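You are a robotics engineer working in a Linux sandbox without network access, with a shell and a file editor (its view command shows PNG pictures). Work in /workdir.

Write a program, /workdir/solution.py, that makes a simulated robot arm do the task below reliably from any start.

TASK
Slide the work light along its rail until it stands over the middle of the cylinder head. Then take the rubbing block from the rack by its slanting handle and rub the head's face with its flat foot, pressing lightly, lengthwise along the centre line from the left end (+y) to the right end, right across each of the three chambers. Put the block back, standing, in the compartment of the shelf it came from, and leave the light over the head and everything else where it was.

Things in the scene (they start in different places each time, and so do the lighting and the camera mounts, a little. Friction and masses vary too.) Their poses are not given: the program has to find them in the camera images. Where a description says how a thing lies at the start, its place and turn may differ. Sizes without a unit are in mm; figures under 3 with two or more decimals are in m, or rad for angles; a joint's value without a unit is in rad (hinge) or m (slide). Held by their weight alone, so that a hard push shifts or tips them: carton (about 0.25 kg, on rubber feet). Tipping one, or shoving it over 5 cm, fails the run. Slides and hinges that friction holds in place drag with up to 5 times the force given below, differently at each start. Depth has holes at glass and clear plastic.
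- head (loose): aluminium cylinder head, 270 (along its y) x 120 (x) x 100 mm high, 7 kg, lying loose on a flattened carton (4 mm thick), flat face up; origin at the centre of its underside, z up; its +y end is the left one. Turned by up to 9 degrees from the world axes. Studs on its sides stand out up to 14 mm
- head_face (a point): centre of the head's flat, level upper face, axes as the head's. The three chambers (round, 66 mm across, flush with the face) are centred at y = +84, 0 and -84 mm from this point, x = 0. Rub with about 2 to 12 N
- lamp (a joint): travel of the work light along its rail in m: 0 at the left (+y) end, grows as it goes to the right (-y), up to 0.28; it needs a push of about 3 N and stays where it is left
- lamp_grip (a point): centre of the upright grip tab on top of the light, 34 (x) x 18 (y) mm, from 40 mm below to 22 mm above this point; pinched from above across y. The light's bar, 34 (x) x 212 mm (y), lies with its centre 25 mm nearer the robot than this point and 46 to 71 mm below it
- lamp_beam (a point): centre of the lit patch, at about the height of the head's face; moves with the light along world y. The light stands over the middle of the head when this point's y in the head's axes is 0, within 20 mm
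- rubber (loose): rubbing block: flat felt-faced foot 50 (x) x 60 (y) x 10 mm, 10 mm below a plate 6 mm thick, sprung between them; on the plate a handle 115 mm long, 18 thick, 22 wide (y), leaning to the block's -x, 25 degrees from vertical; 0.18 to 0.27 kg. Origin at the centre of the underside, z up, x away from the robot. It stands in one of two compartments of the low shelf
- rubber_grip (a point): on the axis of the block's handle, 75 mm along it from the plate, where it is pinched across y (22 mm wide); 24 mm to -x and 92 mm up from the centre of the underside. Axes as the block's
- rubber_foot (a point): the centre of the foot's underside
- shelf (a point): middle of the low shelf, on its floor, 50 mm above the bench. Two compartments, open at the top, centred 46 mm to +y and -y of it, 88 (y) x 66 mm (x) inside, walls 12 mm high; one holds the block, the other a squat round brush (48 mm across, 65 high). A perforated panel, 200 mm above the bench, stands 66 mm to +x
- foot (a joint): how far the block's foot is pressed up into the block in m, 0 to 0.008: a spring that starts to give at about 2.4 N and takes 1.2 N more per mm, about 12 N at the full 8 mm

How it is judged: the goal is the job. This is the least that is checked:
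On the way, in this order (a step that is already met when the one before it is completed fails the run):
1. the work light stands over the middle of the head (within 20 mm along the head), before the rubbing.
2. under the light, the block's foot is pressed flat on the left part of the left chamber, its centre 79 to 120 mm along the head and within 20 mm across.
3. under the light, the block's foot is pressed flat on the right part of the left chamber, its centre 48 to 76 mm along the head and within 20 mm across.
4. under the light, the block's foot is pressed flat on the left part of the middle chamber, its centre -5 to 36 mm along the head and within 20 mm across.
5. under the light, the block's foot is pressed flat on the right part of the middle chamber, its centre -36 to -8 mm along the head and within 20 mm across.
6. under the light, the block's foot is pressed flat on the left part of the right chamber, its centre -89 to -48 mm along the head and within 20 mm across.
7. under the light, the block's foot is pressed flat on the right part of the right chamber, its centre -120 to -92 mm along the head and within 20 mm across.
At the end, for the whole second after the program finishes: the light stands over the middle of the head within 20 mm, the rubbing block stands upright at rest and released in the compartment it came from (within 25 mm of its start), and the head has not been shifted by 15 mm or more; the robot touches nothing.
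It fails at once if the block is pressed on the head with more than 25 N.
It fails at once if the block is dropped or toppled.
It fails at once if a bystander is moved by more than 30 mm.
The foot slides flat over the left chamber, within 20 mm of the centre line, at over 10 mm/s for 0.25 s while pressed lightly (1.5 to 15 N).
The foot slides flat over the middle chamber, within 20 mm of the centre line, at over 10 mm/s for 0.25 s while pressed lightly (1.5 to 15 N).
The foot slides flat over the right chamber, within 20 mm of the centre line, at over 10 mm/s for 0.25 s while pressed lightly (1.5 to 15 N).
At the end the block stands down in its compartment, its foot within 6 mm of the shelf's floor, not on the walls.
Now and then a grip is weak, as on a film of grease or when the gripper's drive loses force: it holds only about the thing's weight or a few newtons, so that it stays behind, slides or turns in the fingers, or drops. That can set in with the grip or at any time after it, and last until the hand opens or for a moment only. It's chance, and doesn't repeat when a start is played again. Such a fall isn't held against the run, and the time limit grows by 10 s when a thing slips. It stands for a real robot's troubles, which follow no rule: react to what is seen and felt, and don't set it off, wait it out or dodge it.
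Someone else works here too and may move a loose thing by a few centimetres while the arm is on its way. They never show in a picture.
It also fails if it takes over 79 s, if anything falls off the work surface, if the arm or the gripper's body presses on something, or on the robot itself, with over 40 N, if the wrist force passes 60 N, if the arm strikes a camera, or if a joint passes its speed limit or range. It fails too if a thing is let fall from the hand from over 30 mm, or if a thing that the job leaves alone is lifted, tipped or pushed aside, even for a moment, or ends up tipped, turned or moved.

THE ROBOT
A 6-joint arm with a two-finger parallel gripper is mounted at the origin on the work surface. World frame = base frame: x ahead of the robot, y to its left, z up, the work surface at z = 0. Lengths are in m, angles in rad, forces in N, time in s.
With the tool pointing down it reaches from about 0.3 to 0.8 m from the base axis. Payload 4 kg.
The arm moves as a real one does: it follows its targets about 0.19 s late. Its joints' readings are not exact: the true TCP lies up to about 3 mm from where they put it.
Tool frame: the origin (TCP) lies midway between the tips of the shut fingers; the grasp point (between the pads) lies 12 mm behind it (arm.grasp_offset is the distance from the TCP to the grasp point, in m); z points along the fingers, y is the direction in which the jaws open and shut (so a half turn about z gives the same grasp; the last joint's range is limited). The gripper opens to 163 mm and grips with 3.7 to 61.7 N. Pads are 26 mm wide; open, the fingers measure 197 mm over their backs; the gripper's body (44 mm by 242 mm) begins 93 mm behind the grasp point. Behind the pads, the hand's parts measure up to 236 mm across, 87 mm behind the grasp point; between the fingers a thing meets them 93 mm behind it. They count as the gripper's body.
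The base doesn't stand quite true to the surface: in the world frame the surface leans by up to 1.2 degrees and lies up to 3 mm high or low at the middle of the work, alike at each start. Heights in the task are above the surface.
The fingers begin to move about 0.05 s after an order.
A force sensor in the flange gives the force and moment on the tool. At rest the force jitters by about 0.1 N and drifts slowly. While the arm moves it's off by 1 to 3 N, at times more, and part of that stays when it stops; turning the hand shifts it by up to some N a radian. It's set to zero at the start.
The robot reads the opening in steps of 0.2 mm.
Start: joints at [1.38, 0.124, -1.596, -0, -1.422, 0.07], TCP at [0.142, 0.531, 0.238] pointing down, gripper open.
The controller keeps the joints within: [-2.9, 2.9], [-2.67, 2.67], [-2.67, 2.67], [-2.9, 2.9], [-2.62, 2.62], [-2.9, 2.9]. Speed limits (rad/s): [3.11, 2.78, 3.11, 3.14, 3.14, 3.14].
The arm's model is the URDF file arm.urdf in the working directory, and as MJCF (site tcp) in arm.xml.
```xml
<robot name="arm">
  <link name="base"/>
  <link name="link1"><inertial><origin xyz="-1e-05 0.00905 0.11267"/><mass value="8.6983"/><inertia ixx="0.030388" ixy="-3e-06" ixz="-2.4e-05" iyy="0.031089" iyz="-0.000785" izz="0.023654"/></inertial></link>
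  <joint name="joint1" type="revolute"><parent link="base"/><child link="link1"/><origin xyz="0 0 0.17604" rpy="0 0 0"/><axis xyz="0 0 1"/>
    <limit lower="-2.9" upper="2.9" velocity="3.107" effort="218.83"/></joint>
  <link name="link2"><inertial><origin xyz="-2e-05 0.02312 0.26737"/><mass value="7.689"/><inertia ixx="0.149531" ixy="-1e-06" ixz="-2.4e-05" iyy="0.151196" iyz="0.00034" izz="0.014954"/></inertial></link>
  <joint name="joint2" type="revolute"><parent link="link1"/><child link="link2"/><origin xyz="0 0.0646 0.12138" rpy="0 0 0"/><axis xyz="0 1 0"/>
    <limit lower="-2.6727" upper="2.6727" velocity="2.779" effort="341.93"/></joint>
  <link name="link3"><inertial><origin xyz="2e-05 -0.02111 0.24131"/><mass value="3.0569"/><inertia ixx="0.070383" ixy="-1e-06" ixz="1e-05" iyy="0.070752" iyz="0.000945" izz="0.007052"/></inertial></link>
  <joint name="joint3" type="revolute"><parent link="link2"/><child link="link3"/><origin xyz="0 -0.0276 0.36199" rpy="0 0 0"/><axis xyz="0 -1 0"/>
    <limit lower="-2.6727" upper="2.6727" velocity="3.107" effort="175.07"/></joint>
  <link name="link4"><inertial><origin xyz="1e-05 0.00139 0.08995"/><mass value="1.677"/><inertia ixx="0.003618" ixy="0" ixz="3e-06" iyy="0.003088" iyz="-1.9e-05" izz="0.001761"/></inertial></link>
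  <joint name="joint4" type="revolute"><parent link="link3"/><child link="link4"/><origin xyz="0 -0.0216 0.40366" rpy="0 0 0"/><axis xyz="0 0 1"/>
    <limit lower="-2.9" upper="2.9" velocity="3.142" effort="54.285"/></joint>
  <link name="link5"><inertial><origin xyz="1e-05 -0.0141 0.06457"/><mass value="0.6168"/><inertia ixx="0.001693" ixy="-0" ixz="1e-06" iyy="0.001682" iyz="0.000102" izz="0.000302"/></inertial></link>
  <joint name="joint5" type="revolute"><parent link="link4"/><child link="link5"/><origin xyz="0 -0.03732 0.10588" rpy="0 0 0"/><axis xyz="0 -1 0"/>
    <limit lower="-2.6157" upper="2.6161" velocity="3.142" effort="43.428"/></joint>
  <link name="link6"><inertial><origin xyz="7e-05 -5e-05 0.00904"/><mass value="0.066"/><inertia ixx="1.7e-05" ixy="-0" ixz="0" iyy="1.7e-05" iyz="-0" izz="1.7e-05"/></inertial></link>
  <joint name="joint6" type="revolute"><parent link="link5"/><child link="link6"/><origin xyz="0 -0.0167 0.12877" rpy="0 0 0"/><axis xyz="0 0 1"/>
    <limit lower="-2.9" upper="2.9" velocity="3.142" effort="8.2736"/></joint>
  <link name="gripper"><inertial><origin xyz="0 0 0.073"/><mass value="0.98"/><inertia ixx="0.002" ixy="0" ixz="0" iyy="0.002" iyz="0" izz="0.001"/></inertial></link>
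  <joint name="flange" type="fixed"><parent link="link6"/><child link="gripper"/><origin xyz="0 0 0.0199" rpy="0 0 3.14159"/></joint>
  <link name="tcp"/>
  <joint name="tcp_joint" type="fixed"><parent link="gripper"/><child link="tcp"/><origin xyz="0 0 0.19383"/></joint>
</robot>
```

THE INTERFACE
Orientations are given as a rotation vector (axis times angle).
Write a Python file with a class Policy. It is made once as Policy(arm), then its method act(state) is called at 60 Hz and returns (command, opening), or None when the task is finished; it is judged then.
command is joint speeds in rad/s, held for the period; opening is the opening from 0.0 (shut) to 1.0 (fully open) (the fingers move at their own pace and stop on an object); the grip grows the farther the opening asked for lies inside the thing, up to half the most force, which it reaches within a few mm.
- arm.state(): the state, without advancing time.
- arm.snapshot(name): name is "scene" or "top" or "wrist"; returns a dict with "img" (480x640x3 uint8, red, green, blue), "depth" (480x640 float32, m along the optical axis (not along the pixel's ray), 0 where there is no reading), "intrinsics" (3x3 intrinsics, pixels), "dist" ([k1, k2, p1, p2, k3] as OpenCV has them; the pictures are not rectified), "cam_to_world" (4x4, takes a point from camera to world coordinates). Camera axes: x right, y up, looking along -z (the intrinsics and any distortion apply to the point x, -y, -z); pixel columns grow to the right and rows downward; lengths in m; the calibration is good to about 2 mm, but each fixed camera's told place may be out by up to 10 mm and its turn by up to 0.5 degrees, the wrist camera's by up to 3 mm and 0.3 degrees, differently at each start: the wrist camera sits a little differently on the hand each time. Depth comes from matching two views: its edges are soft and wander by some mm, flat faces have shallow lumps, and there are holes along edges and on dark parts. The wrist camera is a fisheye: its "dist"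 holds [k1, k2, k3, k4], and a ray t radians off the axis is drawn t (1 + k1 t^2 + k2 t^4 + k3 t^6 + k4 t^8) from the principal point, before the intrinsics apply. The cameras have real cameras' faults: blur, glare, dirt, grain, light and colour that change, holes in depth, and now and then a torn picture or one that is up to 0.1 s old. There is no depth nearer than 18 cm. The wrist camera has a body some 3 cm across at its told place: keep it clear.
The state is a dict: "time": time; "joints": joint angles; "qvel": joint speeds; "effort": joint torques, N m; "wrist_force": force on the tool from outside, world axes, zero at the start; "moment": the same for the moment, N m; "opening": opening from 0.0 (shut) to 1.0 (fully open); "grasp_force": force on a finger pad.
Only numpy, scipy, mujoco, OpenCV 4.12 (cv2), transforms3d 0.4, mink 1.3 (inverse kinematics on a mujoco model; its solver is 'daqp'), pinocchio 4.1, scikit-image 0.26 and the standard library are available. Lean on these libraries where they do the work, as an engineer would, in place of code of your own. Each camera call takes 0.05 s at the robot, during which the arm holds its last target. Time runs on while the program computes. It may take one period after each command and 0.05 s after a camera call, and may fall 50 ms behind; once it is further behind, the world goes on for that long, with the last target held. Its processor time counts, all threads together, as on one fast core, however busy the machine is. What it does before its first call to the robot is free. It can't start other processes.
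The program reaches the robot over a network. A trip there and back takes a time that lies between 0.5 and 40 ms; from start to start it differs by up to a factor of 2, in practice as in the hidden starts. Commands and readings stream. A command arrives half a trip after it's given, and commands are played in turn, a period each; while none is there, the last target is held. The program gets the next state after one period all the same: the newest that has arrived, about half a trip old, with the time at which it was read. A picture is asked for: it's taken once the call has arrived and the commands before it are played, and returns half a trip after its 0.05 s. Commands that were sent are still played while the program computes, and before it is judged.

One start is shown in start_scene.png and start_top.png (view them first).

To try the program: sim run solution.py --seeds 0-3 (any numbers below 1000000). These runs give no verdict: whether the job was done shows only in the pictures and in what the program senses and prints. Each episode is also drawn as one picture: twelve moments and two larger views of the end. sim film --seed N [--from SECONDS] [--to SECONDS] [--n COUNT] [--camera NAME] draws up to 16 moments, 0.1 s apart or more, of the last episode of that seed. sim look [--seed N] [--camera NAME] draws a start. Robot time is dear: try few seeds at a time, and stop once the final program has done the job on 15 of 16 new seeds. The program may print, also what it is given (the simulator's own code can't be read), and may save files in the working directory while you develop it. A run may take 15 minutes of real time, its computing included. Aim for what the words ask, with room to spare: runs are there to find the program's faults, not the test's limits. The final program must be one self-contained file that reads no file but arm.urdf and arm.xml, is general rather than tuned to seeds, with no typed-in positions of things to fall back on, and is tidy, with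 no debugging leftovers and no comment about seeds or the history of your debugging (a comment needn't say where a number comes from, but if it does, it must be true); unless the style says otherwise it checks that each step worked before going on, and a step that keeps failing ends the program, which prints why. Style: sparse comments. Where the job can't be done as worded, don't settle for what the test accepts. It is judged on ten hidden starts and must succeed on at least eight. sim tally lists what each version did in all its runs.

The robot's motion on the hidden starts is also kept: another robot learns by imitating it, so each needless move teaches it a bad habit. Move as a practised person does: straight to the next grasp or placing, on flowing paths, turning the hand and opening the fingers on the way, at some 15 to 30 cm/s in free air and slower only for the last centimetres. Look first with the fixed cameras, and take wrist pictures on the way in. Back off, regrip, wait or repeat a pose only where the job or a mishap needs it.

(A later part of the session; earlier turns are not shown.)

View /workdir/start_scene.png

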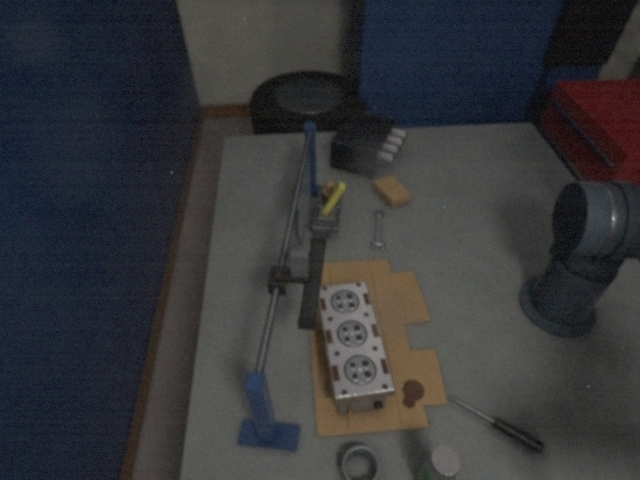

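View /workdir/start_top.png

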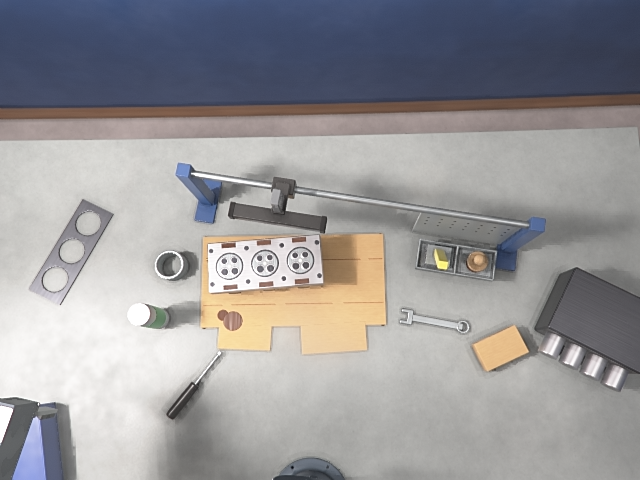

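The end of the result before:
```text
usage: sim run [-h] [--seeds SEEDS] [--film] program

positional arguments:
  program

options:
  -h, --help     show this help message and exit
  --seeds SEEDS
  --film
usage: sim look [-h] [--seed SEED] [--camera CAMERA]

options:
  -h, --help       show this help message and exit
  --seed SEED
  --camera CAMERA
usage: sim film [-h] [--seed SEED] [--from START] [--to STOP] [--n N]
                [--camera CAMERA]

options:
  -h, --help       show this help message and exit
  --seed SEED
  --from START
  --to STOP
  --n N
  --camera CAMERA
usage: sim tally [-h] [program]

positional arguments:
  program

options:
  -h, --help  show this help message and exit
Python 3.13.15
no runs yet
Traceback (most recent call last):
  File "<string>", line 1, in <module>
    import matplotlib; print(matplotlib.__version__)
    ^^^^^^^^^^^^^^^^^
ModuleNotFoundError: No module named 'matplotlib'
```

```bash
cd /workdir; mkdir -p dev data; cat > dev/grab.py <<'E'
import numpy as np, pickle, glob, os, time
class Policy:
    def __init__(s, arm):
        s.arm=arm
        print([a for a in dir(arm) if not a.startswith('_')], arm.grasp_offset)
    def act(s, st):
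        d={'st':st}
        for n in ['top','scene','wrist']:
            d[n]=[s.arm.snapshot(n) for _ in range(2)]
        print(st, s.arm.state()['time'])
        name='/workdir/data/g_%d.pkl'%(time.time()*1000)
        pickle.dump(d,open(name,'wb')); print(name)
        for n in ['top','scene','wrist']:
            print(n,d[n][0]['intrinsics'],d[n][0]['dist'],d[n][0]['cam_to_world'])
        return None
E
time sim run dev/grab.py --seeds 0-7 > /tmp/o; head -70 /tmp/o; grep -E "pkl|seed" /tmp/o; ls pics data
```

```text
seed 0: ran (1.72 s)
  peaks (forces smoothed over 0.04 s; joint_speed as a share of its limit): {'wrist_N': 0.05, 'joint_speed': 0.0}
  printed:
    ['Unreachable', 'grasp_offset', 'snapshot', 'state'] 0.0115
    {'time': 0.0, 'joints': array([ 1.38029041e+00,  1.24328497e-01, -1.59599264e+00,  5.21664329e-05,
           -1.42180335e+00,  7.02689798e-02]), 'qvel': array([ 1.58952175e-03, -8.73080808e-04, -2.60140620e-03, -1.53537139e-03,
           -2.62896530e-03, -7.98547837e-05]), 'effort': array([-1.17135274e-01, -3.66190976e+01,  3.03387057e+01, -8.56470991e-01,
            3.07891913e-02,  8.40749175e-03]), 'wrist_force': array([0., 0., 0.]), 'moment': array([-4.47078343e-05, -6.29053512e-04,  3.80521011e-04]), 'grasp_force': 0.0, 'opening': 0.9998530492285085} 0.4167
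    /workdir/data/g_1799217664424.pkl
    top [[600.5   0.  332.1]
     [  0.  600.5 243.9]
     [  0.    0.    1. ]] [0.0734 0.     0.     0.     0.    ] [[-0.02556243  0.97877286 -0.2033476   0.31241671]
     [-0.99961029 -0.02274398  0.01618549 -0.06819409]
     [ 0.01121698  0.20368209  0.97897282  1.51088272]
     [ 0.          0.          0.          1.        ]]
    scene [[429.8   0.  320.5]
     [  0.  429.6 239.9]
     [  0.    0.    1. ]] [-0.028   0.0185  0.      0.      0.    ] [[-0.99367252 -0.07615635  0.08255386  0.65024817]
     [ 0.11179515 -0.74135453  0.66173658  0.59338691]
     [ 0.01080623  0.66677857  0.74517754  0.92978817]
     [ 0.          0.          0.          1.        ]]
    wrist [[265.145   0.    315.96 ]
     [  0.    265.475 238.75 ]
     [  0.      0.      1.   ]] [-1.84e-02 -1.22e-03 -1.33e-03  4.00e-05] [[ 9.66141193e-01  2.48905744e-01  6.79494390e-02  1.45300757e-01]
     [-2.58013015e-01  9.31324861e-01  2.57027797e-01  6.11956228e-01]
     [ 6.92693178e-04 -2.65856982e-01  9.64012233e-01  4.11327032e-01]
     [ 0.00000000e+00  0.00000000e+00  0.00000000e+00  1.00000000e+00]]
seed 1: ran (1.72 s)
  peaks (forces smoothed over 0.04 s; joint_speed as a share of its limit): {'wrist_N': 0.05, 'joint_speed': 0.0}
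  printed:
    ['Unreachable', 'grasp_offset', 'snapshot', 'state'] 0.0115
    {'time': 0.0, 'joints': array([ 1.38030487e+00,  1.24341749e-01, -1.59601281e+00,  3.77732550e-05,
           -1.42179927e+00,  7.03072268e-02]), 'qvel': array([-0.00062579,  0.00068856, -0.00212892, -0.00033542,  0.00353555,
            0.00271536]), 'effort': array([-1.12560065e-01, -3.66467639e+01,  3.03491480e+01, -8.53337754e-01,
            5.41034400e-02,  1.96155034e-02]), 'wrist_force': array([0., 0., 0.]), 'moment': array([0.00729109, 0.00486044, 0.00274736]), 'grasp_force': 0.0, 'opening': 0.9998530492285085} 0.4083
    /workdir/data/g_1799217664179.pkl
    top [[600.5   0.  332.1]
     [  0.  600.5 243.9]
     [  0.    0.    1. ]] [0.0734 0.     0.     0.     0.    ] [[-0.03697976  0.97696443 -0.21017374  0.29002528]
     [-0.99931471 -0.03581265  0.00935764 -0.05586762]
     [ 0.0016152   0.21037576  0.97761927  1.52867676]
     [ 0.          0.          0.          1.        ]]
    scene [[429.8   0.  320.5]
     [  0.  429.6 239.9]
     [  0.    0.    1. ]] [-0.028   0.0185  0.      0.      0.    ] [[-0.99302785 -0.08452215  0.08216874  0.65462652]
     [ 0.11777464 -0.74084756  0.66126699  0.57256609]
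     [ 0.0049828   0.66633393  0.74563682  0.8878482 ]
     [ 0.          0.          0.          1.        ]]
    wrist [[265.145   0.    315.96 ]
     [  0.    265.475 238.75 ]
     [  0.      0.      1.   ]] [-1.84e-02 -1.22e-03 -1.33e-03  4.00e-05] [[ 9.66141194e-01  2.48905593e-01  6.79499692e-02  1.45298698e-01]
     [-2.58013009e-01  9.31324214e-01  2.57030144e-01  6.11956317e-01]
     [ 6.92788867e-04 -2.65859387e-01  9.64011570e-01  4.11324799e-01]
     [ 0.00000000e+00  0.00000000e+00  0.00000000e+00  1.00000000e+00]]
seed 2: ran (1.74 s)
  peaks (forces smoothed over 0.04 s; joint_speed as a share of its limit): {'wrist_N': 0.05, 'joint_speed': 0.0}
  printed:
    ['Unreachable', 'grasp_offset', 'snapshot', 'state'] 0.0115
    {'time': 0.0, 'joints': array([ 1.38032434e+00,  1.24342244e-01, -1.59600351e+00,  5.08180143e-05,
           -1.42181500e+00,  7.03188275e-02]), 'qvel': array([-0.00102528, -0.00131156,  0.00264385,  0.00095374,  0.0019833 ,
           -0.00243542]), 'effort': array([-1.17059481e-01, -3.66653614e+01,  3.03378812e+01, -8.56891589e-01,
            3.27036038e-02, -1.52294920e-02]), 'wrist_force': array([0., 0., 0.]), 'moment': array([-0.00011193,  0.00105924,  0.00079876]), 'grasp_force': 0.0, 'opening': 0.9998530492285085} 0.4333
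    /workdir/data/g_1799217663886.pkl
    top [[600.5   0.  332.1]
     [  0.  600.5 243.9]
     [  0.    0.    1. ]] [0.0734 0.     0.     0.     0.    ] [[-0.08744603  0.97407492 -0.20864141  0.30499462]
     [-0.99605278 -0.08229372  0.03326574 -0.04069326]
     [ 0.01523345  0.21072681  0.97742629  1.5381968 ]
     [ 0.          0.          0.          1.        ]]
    scene [[429.8   0.  320.5]
seed 0: ran (1.72 s)
    /workdir/data/g_1799217664424.pkl
seed 1: ran (1.72 s)
    /workdir/data/g_1799217664179.pkl
seed 2: ran (1.74 s)
    /workdir/data/g_1799217663886.pkl
seed 3: ran (1.74 s)
    /workdir/data/g_1799217663948.pkl
seed 4: ran (1.71 s)
    /workdir/data/g_1799217674780.pkl
seed 5: ran (1.72 s)
    /workdir/data/g_1799217675229.pkl
seed 6: ran (1.7 s)
    /workdir/data/g_1799217675652.pkl
seed 7: ran (1.7 s)
    /workdir/data/g_1799217675371.pkl
data:
g_1799217663886.pkl
g_1799217663948.pkl
g_1799217664179.pkl
g_1799217664424.pkl
g_1799217674780.pkl
g_1799217675229.pkl
g_1799217675371.pkl
g_1799217675652.pkl

pics:

real	0m24.116s
user	0m0.034s
sys	0m0.012s
```

```bash
cd /workdir; i=0; for f in $(grep -o "g_[0-9]*.pkl" /tmp/o); do mv data/$f data/s$i.pkl; i=$((i+1)); done
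cat > dev/v.py <<'E'
import pickle,cv2,numpy as np
D=[pickle.load(open(f'data/s{i}.pkl','rb')) for i in range(8)]
for n in ['top','scene']:
    ims=[d[n][0]['img'][:,:,::-1] for d in D]
    cv2.imwrite(f'/tmp/{n}.png',np.vstack([np.hstack(ims[0:3]),np.hstack(ims[3:6]),np.hstack(ims[6:8]+[D[0]['wrist'][0]['img'][:,:,::-1]])]))
E
python dev/v.py
```

View /tmp/top.png

View /tmp/scene.png

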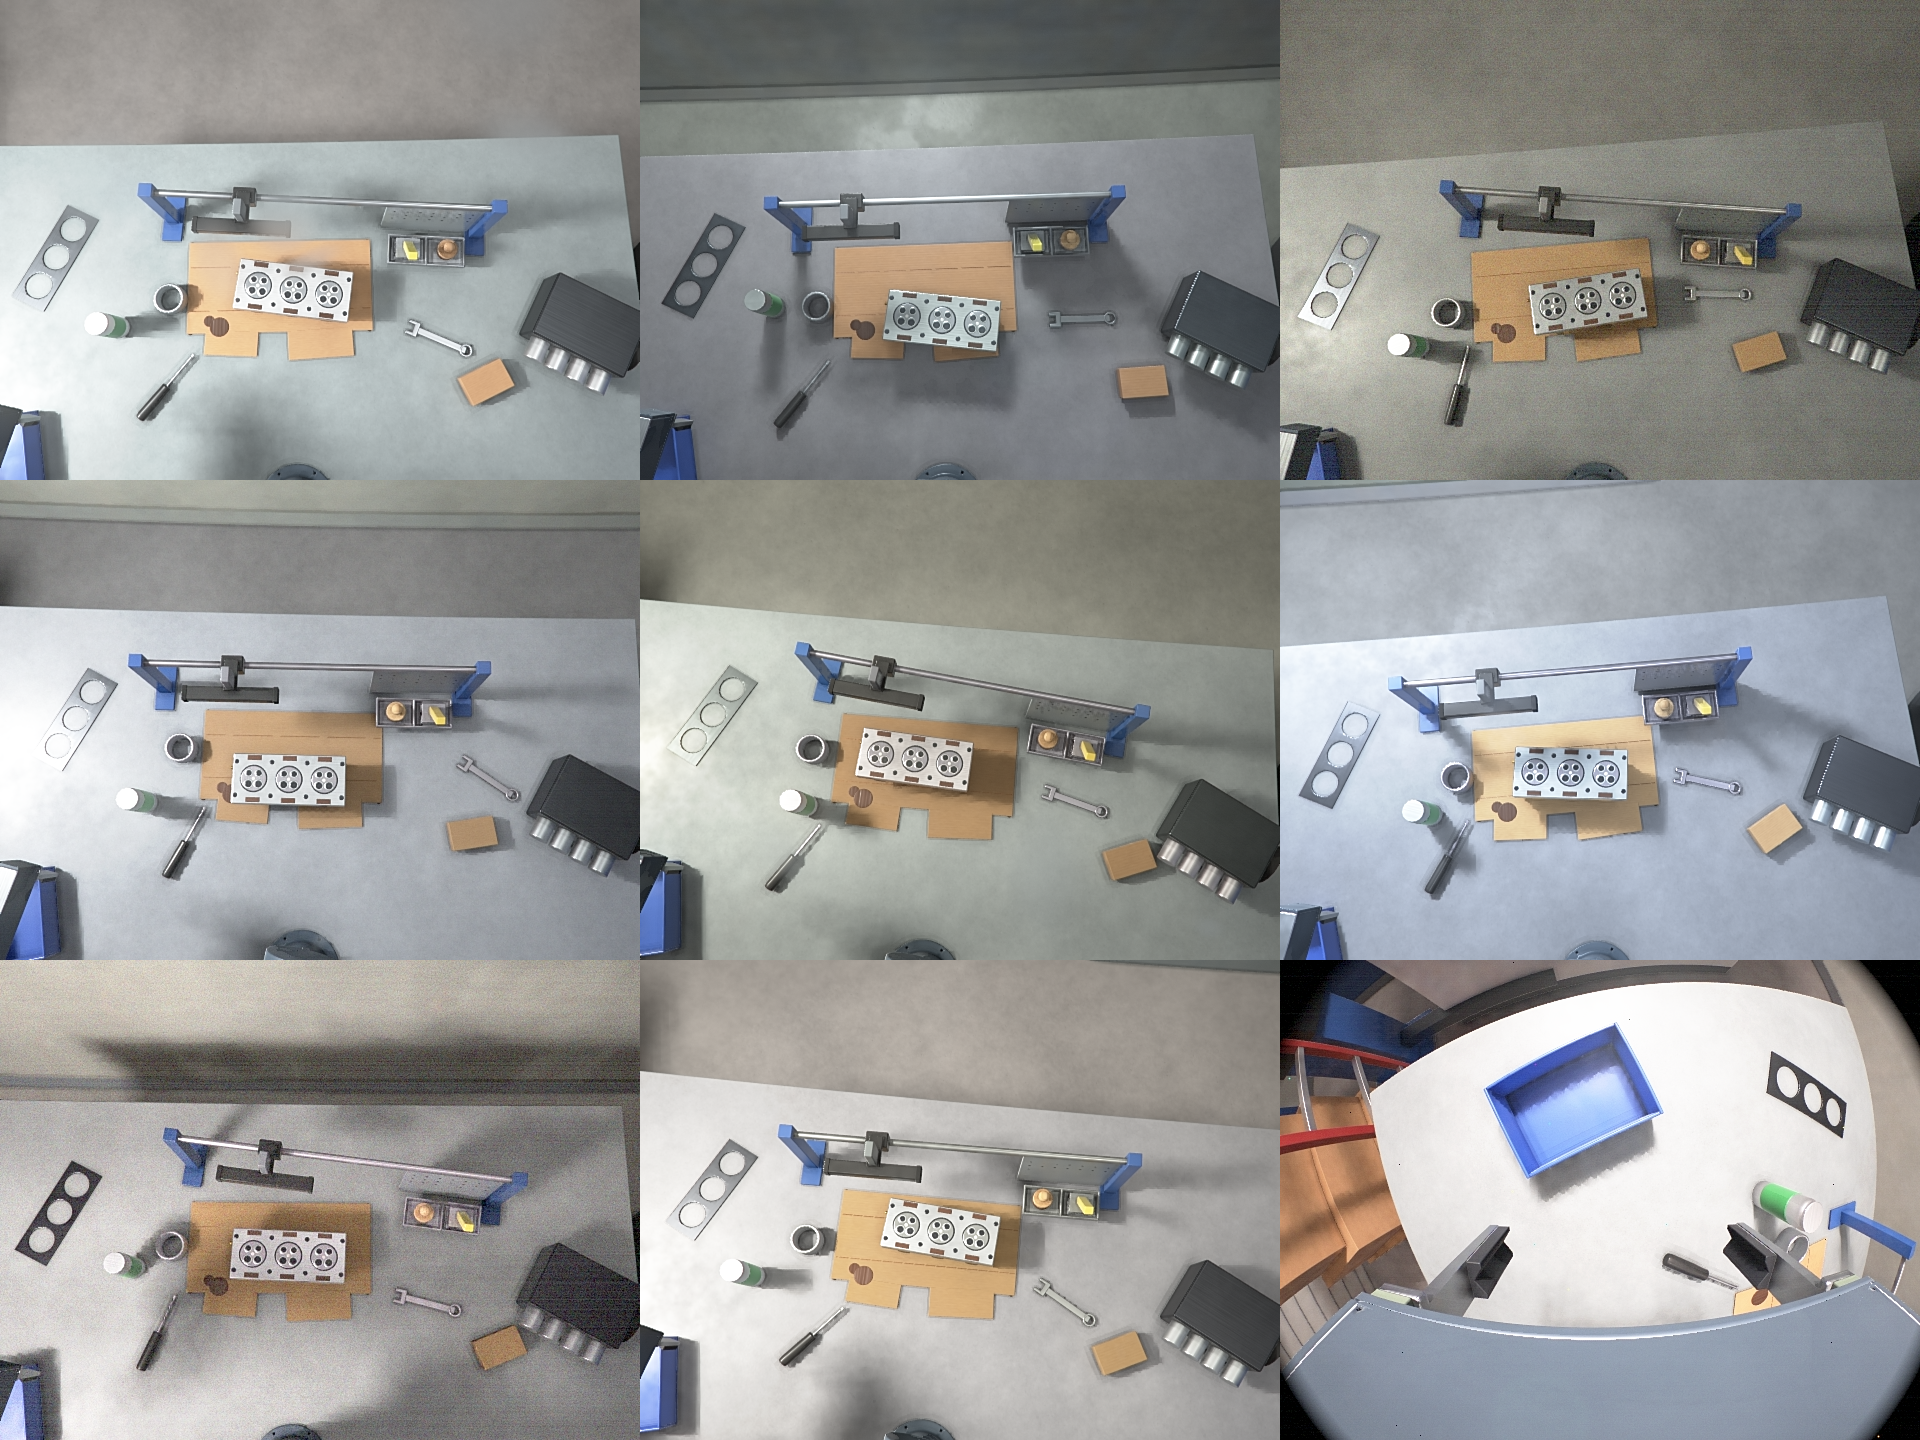

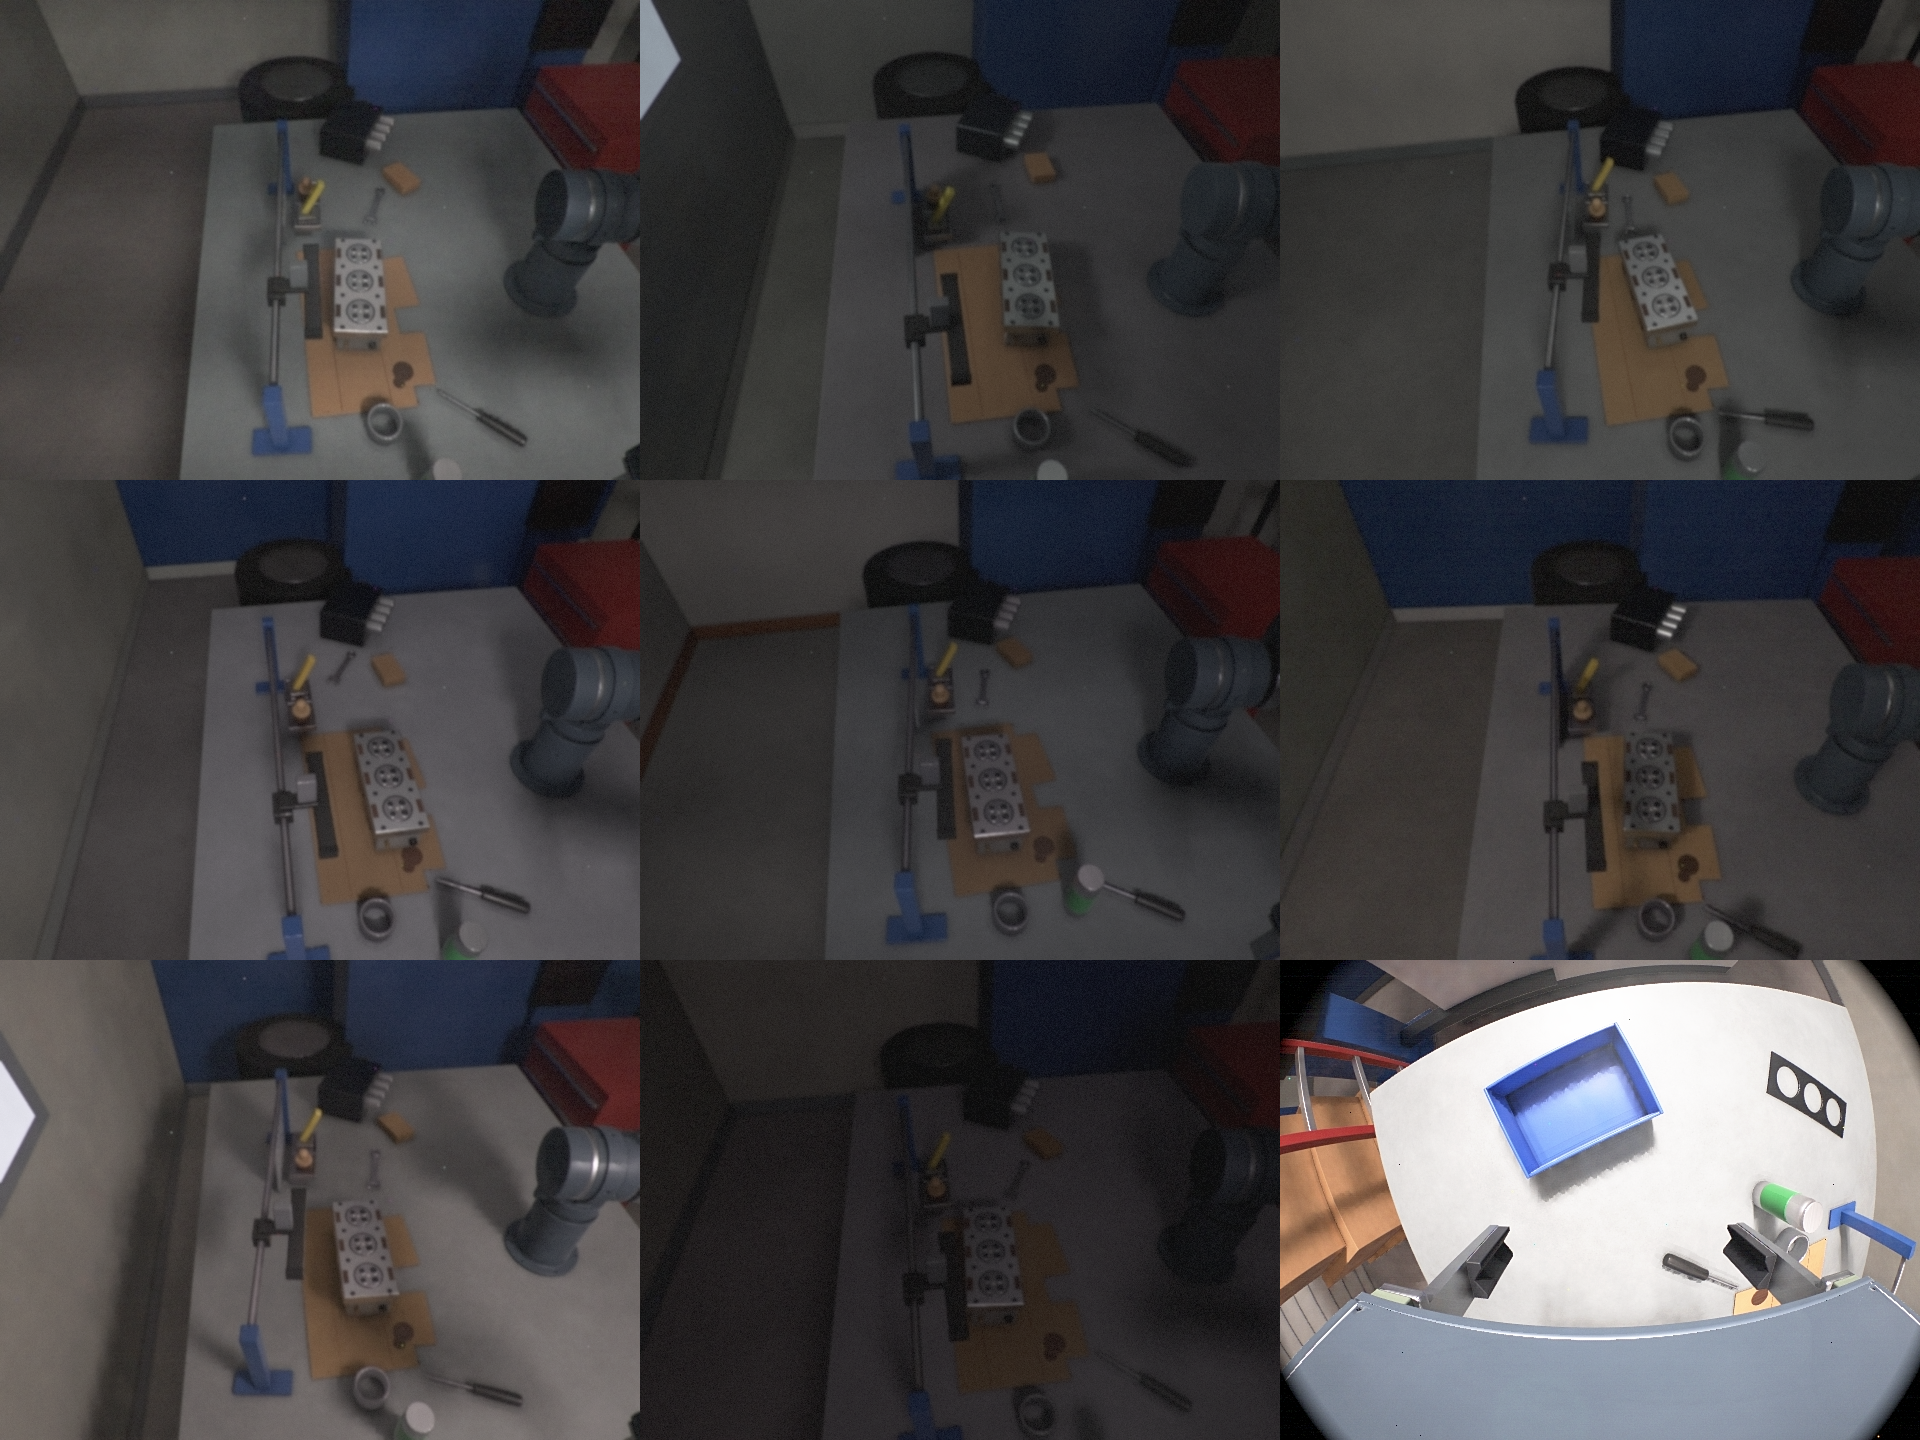

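```bash
cd /workdir; cat > dev/u.py <<'E'
import pickle,cv2,numpy as np
def rays(s):
    u,v=np.meshgrid(np.arange(640.),np.arange(480.))
    p=np.stack([u,v],-1).reshape(-1,1,2)
    K=np.array(s['intrinsics'],float);d=np.array(s['dist'],float)
    n=cv2.fisheye.undistortPoints(p,K,d) if len(d)==4 else cv2.undistortPoints(p,K,d)
    n=n.reshape(480,640,2)
    return np.dstack([n[...,0],-n[...,1],-np.ones((480,640))])
def cloud(s):
    T=s['cam_to_world']
    P=(rays(s)*s['depth'][...,None])@T[:3,:3].T+T[:3,3]
    P[s['depth']<=0]=np.nan
    return P
def ortho(P,img,x0,x1,y0,y1,res,zr=(0,.4),r=1):
    ok=np.isfinite(P[...,0]);p=P[ok];c=img[ok]
    o=np.argsort(p[:,2]);p=p[o];c=c[o]
    H=int((x1-x0)/res);W=int((y1-y0)/res)
    i=((x1-p[:,0])/res).astype(int);j=((y1-p[:,1])/res).astype(int)
    k=(i>=0)&(i<H-r)&(j>=0)&(j<W-r)
    A=np.zeros((H,W,3),np.uint8);B=A.copy()
    col=cv2.applyColorMap(np.clip((p[:,2]-zr[0])/(zr[1]-zr[0])*255,0,255).astype(np.uint8)[:,None],cv2.COLORMAP_TURBO)[:,0]
    for a in range(r):
      for b in range(r):
        A[i[k]+a,j[k]+b]=c[k][:,::-1];B[i[k]+a,j[k]+b]=col[k]
    return A,B
E
cat > dev/v.py <<'E'
import sys;sys.path.insert(0,'dev')
from u import *
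rows=[]
for i in range(4):
    d=pickle.load(open(f'data/s{i}.pkl','rb'));s=d['top'][0]
    P=cloud(s)
    z=np.nan_to_num(P[...,2],nan=-1)
    c=cv2.applyColorMap(np.clip(z/.4*255,0,255).astype(np.uint8),cv2.COLORMAP_TURBO);c[z==-1]=255
    f=lambda a:cv2.resize(a[150:370,110:530],None,fx=2.2,fy=2.2,interpolation=cv2.INTER_NEAREST)
    rows.append(np.hstack([f(s['img'][:,:,::-1]),f(c)]))
cv2.imwrite('/tmp/a.png',np.vstack(rows))
rows=[]
for i in range(8):
    d=pickle.load(open(f'data/s{i}.pkl','rb'));s=d['top'][0]
    rows.append(ortho(cloud(s),s['img'],.3,.8,-.5,.4,.001,r=3)[1])
cv2.imwrite('/tmp/b.png',np.vstack([np.hstack(rows[i:i+2]) for i in range(0,8,2)]))
E
python dev/v.py
```

View /tmp/a.png

View /tmp/b.png

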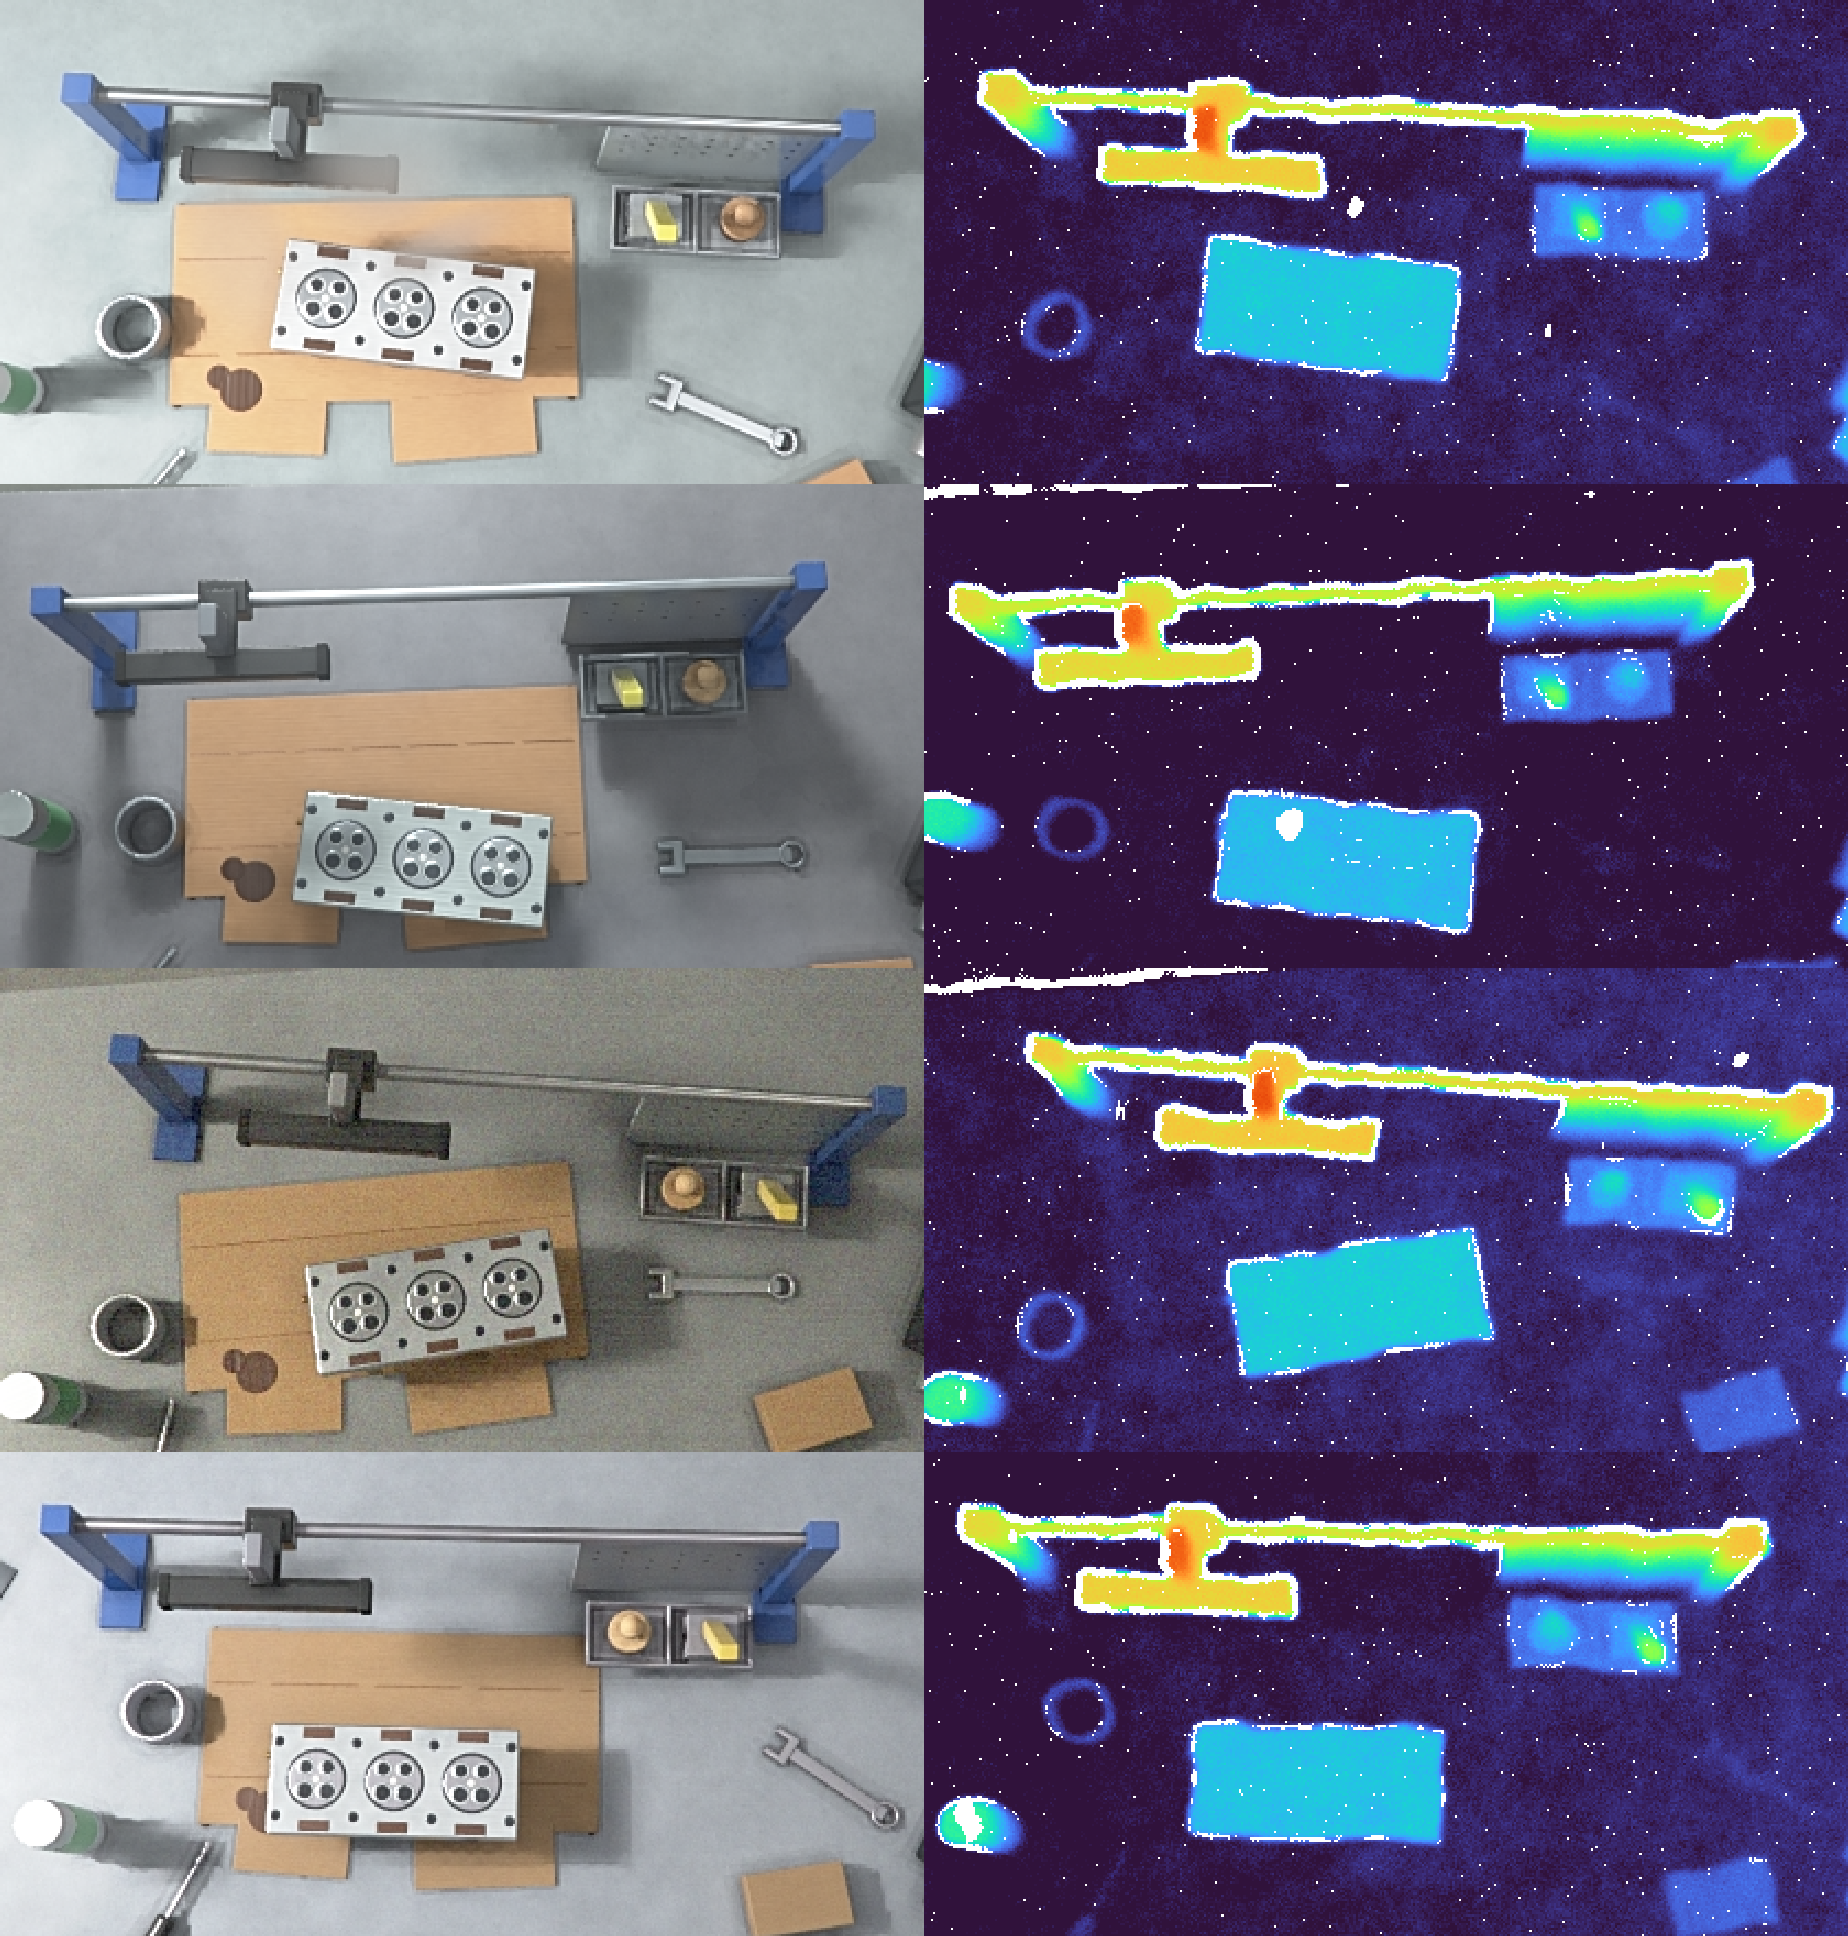

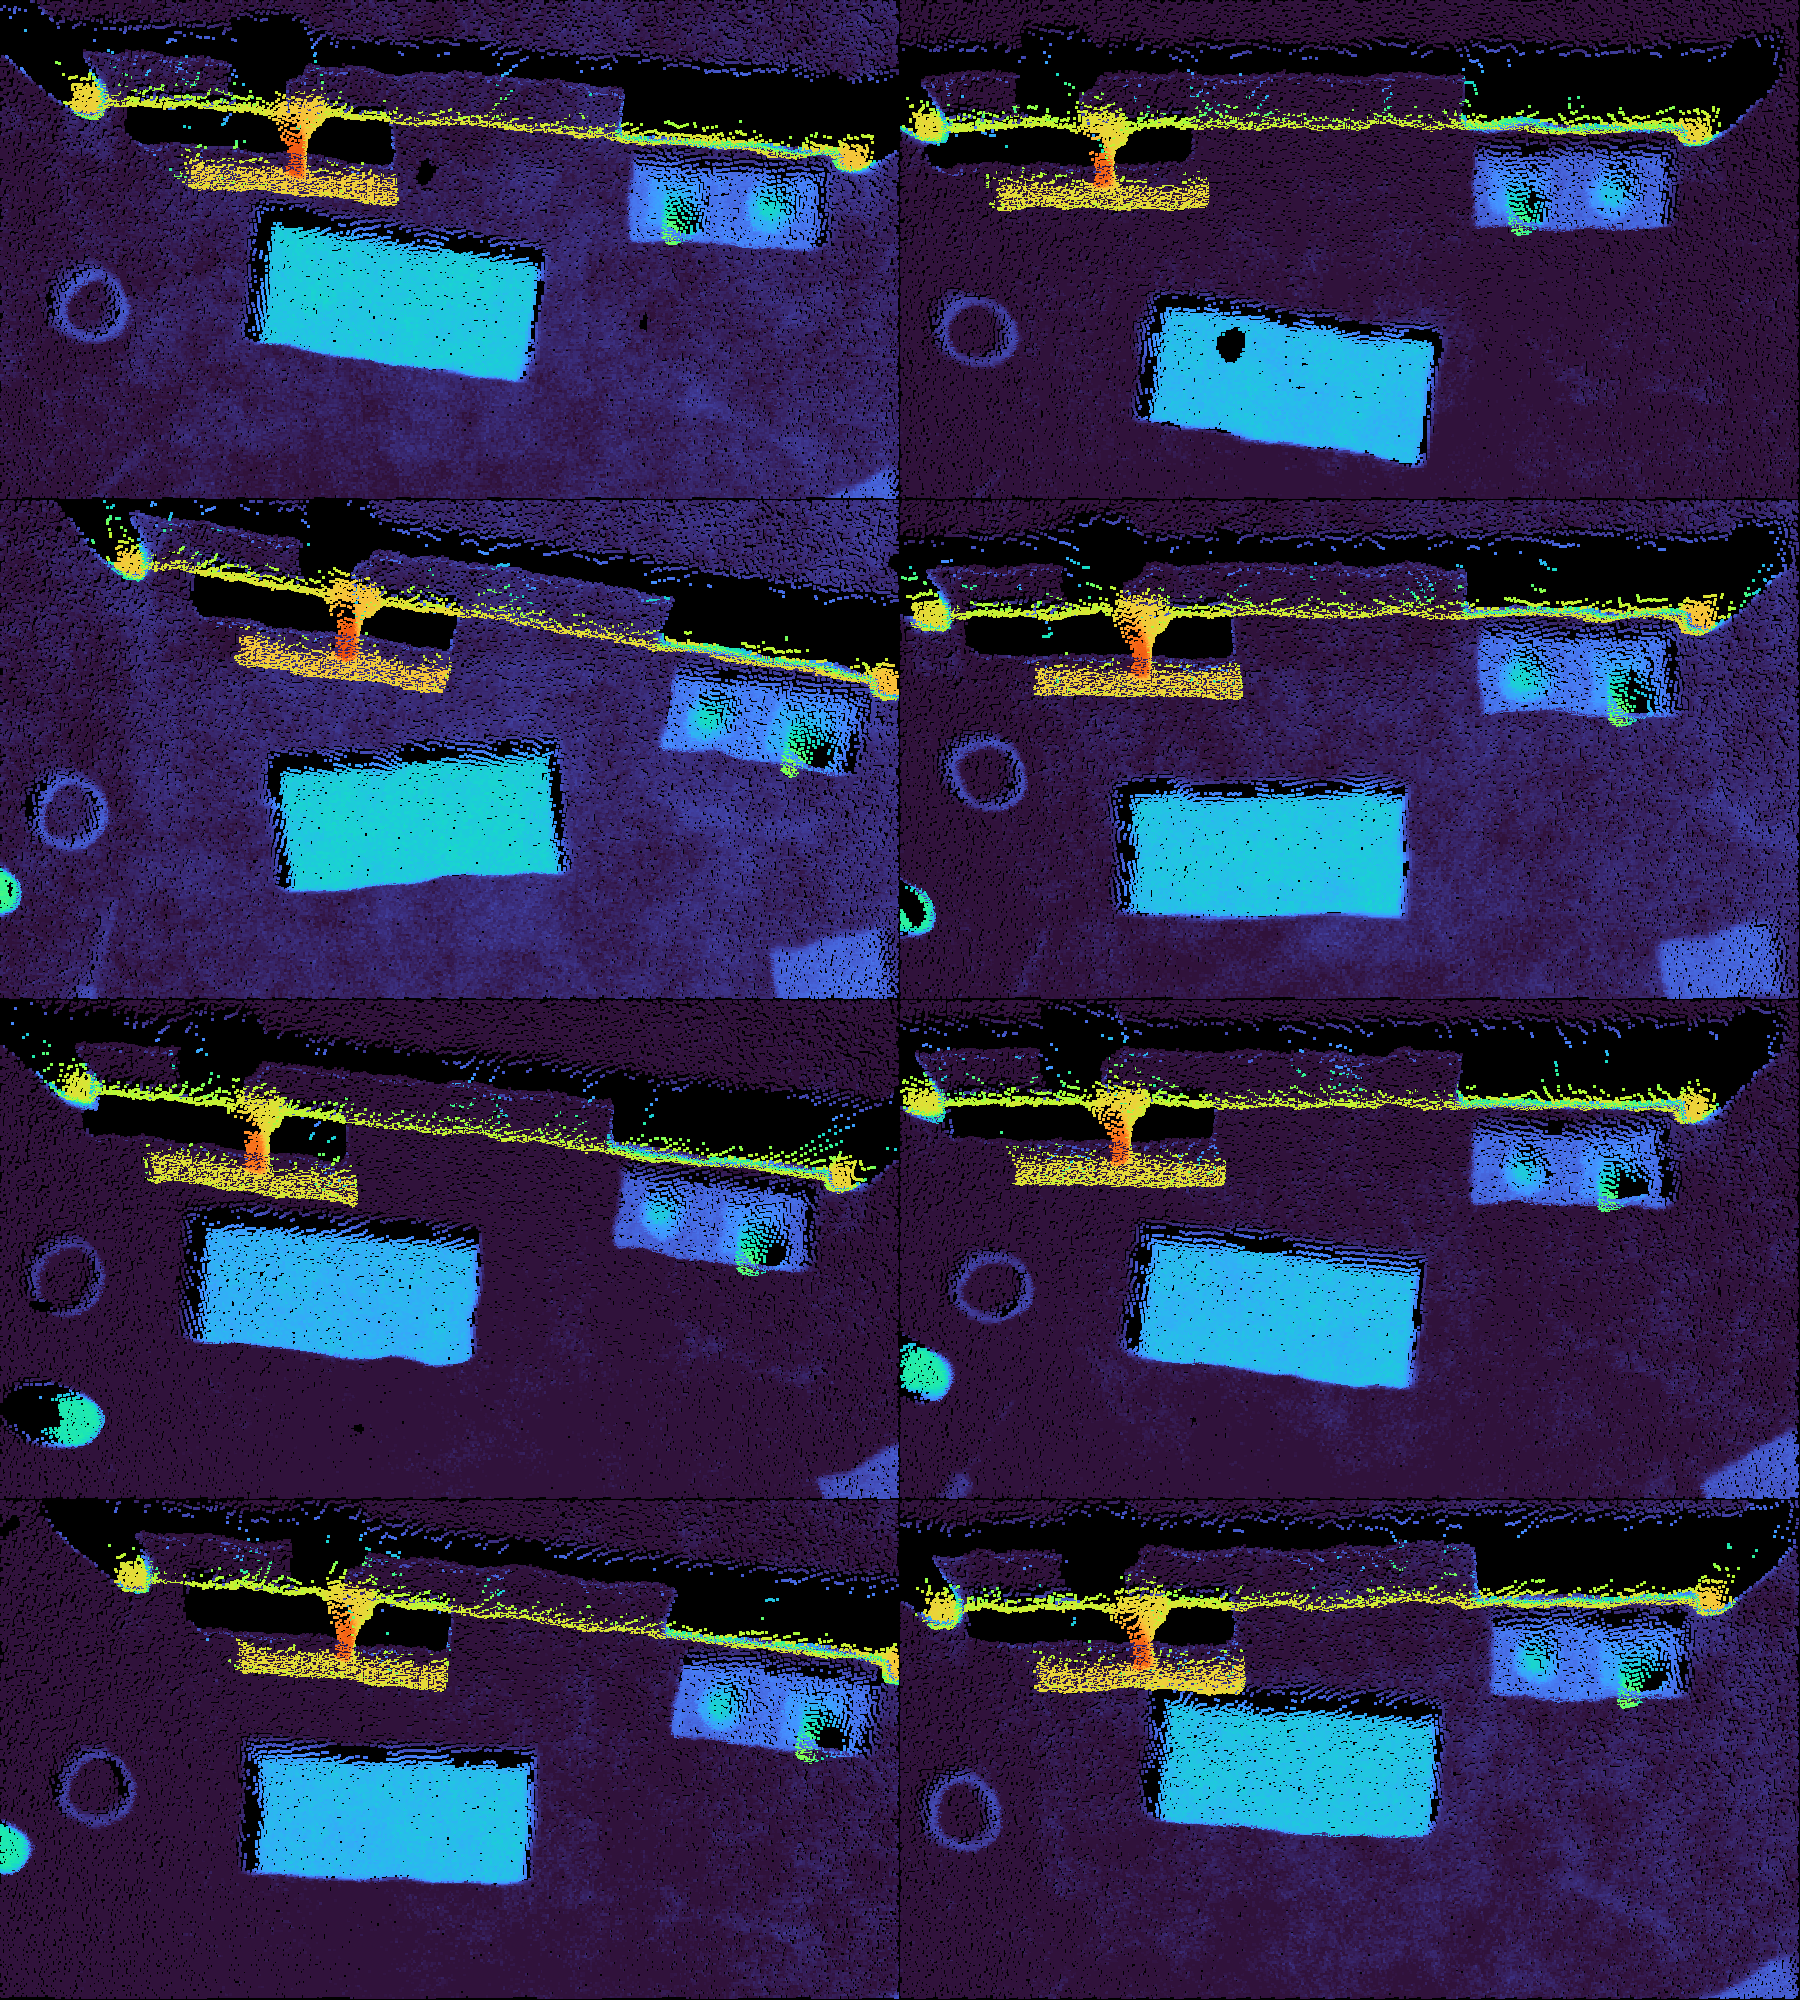

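```bash
cd /workdir; cat > dev/v.py <<'E'
import sys;sys.path.insert(0,'dev')
from u import *
np.set_printoptions(precision=4,suppress=True)
for i in range(8):
    d=pickle.load(open(f'data/s{i}.pkl','rb'))
    out=[]
    for n in ['top','scene']:
        s=d[n][0];P=cloud(s);p=P[np.isfinite(P[...,0])]
        p=p[(p[:,0]>.15)&(p[:,0]<.8)&(abs(p[:,1])<.5)]
        q=p[abs(p[:,2])<.03]
        for t in [.01,.006,.004,.004]:
            c=np.linalg.lstsq(np.c_[q[:,0]-.5,q[:,1],np.ones(len(q))],q[:,2],rcond=None)[0]
            h=p[:,2]-np.c_[p[:,0]-.5,p[:,1],np.ones(len(p))]@c;q=p[abs(h)<t]
        k=p[:,0]>.35
        tab=k&(h>.31)&(h<.36)&(p[:,0]>.55)
        t=np.median(p[tab],0)
        bar=k&(h>.23)&(h<.29)&(p[:,0]<t[0]-.015)&(abs(p[:,1]-t[1])<.1)
        face=(h>.09)&(h<.12)&(abs(p[:,1])<.1)&(p[:,0]<.58)
        print(i,n,np.degrees(c[:2]),c[2].round(4),'tab',t,np.percentile(h[tab],75).round(4),'bar',np.median(h[bar]).round(4),'face',np.median(h[face]).round(4))
import mujoco
m=mujoco.MjModel.from_xml_path('arm.xml');dd=mujoco.MjData(m);dd.qpos[:]=d['st']['joints'];mujoco.mj_forward(m,dd)
T=np.eye(4);T[:3,:3]=dd.site_xmat[0].reshape(3,3);T[:3,3]=dd.site_xpos[0];print(T);print(np.linalg.inv(T)@d['wrist'][0]['cam_to_world'])
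E
python dev/v.py
```

```text
0 top [-0.1607 -0.6573] 0.0057 tab [0.6412 0.1048 0.3209] 0.3187 bar 0.248 face 0.1036
0 scene [-0.5173 -0.4313] 0.0081 tab [0.6303 0.1095 0.3223] 0.3175 bar 0.2477 face 0.1028
1 top [-0.2617 -0.3035] -0.0036 tab [0.6287 0.1978 0.3119] 0.3193 bar 0.2478 face 0.1041
1 scene [-0.0156 -0.5327] -0.004 tab [0.6427 0.1891 0.3093] 0.3164 bar 0.2487 face 0.1033
2 top [ 0.1421 -0.681 ] 0.0096 tab [0.6548 0.0544 0.3243] 0.3171 bar 0.2463 face 0.1037
2 scene [-0.1317 -0.3061] -0.0111 tab [0.6487 0.0617 0.3051] 0.3182 bar 0.2494 face 0.1036
3 top [-0.0736 -1.091 ] 0.0041 tab [0.6421 0.1612 0.316 ] 0.3172 bar 0.2489 face 0.1028
3 scene [-0.0154 -0.9584] -0.0017 tab [0.6452 0.1732 0.3117] 0.3175 bar 0.2495 face 0.1044
4 top [-0.2554 -0.7355] -0.0069 tab [0.6463 0.1463 0.3061] 0.3171 bar 0.2488 face 0.1021
4 scene [-0.409  -0.7201] 0.0048 tab [0.6506 0.1526 0.3181] 0.3176 bar 0.2491 face 0.1038
5 top [-0.0422 -0.7135] -0.0029 tab [0.6517 0.1814 0.3108] 0.3175 bar 0.2466 face 0.1029
5 scene [-0.3699 -0.9649] 0.0028 tab [0.6575 0.1858 0.3139] 0.3164 bar 0.2494 face 0.1042
6 top [ 0.0219 -1.0907] -0.004 tab [0.6589 0.056  0.3117] 0.3187 bar 0.2476 face 0.1041
6 scene [ 0.0992 -0.7687] 0.0048 tab [0.6685 0.0668 0.3187] 0.3155 bar 0.2486 face 0.1039
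7 top [ 0.2471 -0.7941] 0.002 tab [0.6465 0.1609 0.3155] 0.3165 bar 0.2485 face 0.1029
7 scene [-0.4009 -0.6109] 0.0003 tab [0.6449 0.1683 0.3134] 0.3172 bar 0.2488 face 0.1034
[[ 0.2578  0.9662 -0.0001  0.1418]
 [ 0.9662 -0.2578 -0.0005  0.5313]
 [-0.0006  0.     -1.      0.2382]
 [ 0.      0.      0.      1.    ]]
[[-0.0002  0.9642  0.2653  0.0787]
 [ 1.      0.0004 -0.0006 -0.0174]
 [-0.0007  0.2653 -0.9642 -0.1732]
 [ 0.      0.      0.      1.    ]]
```

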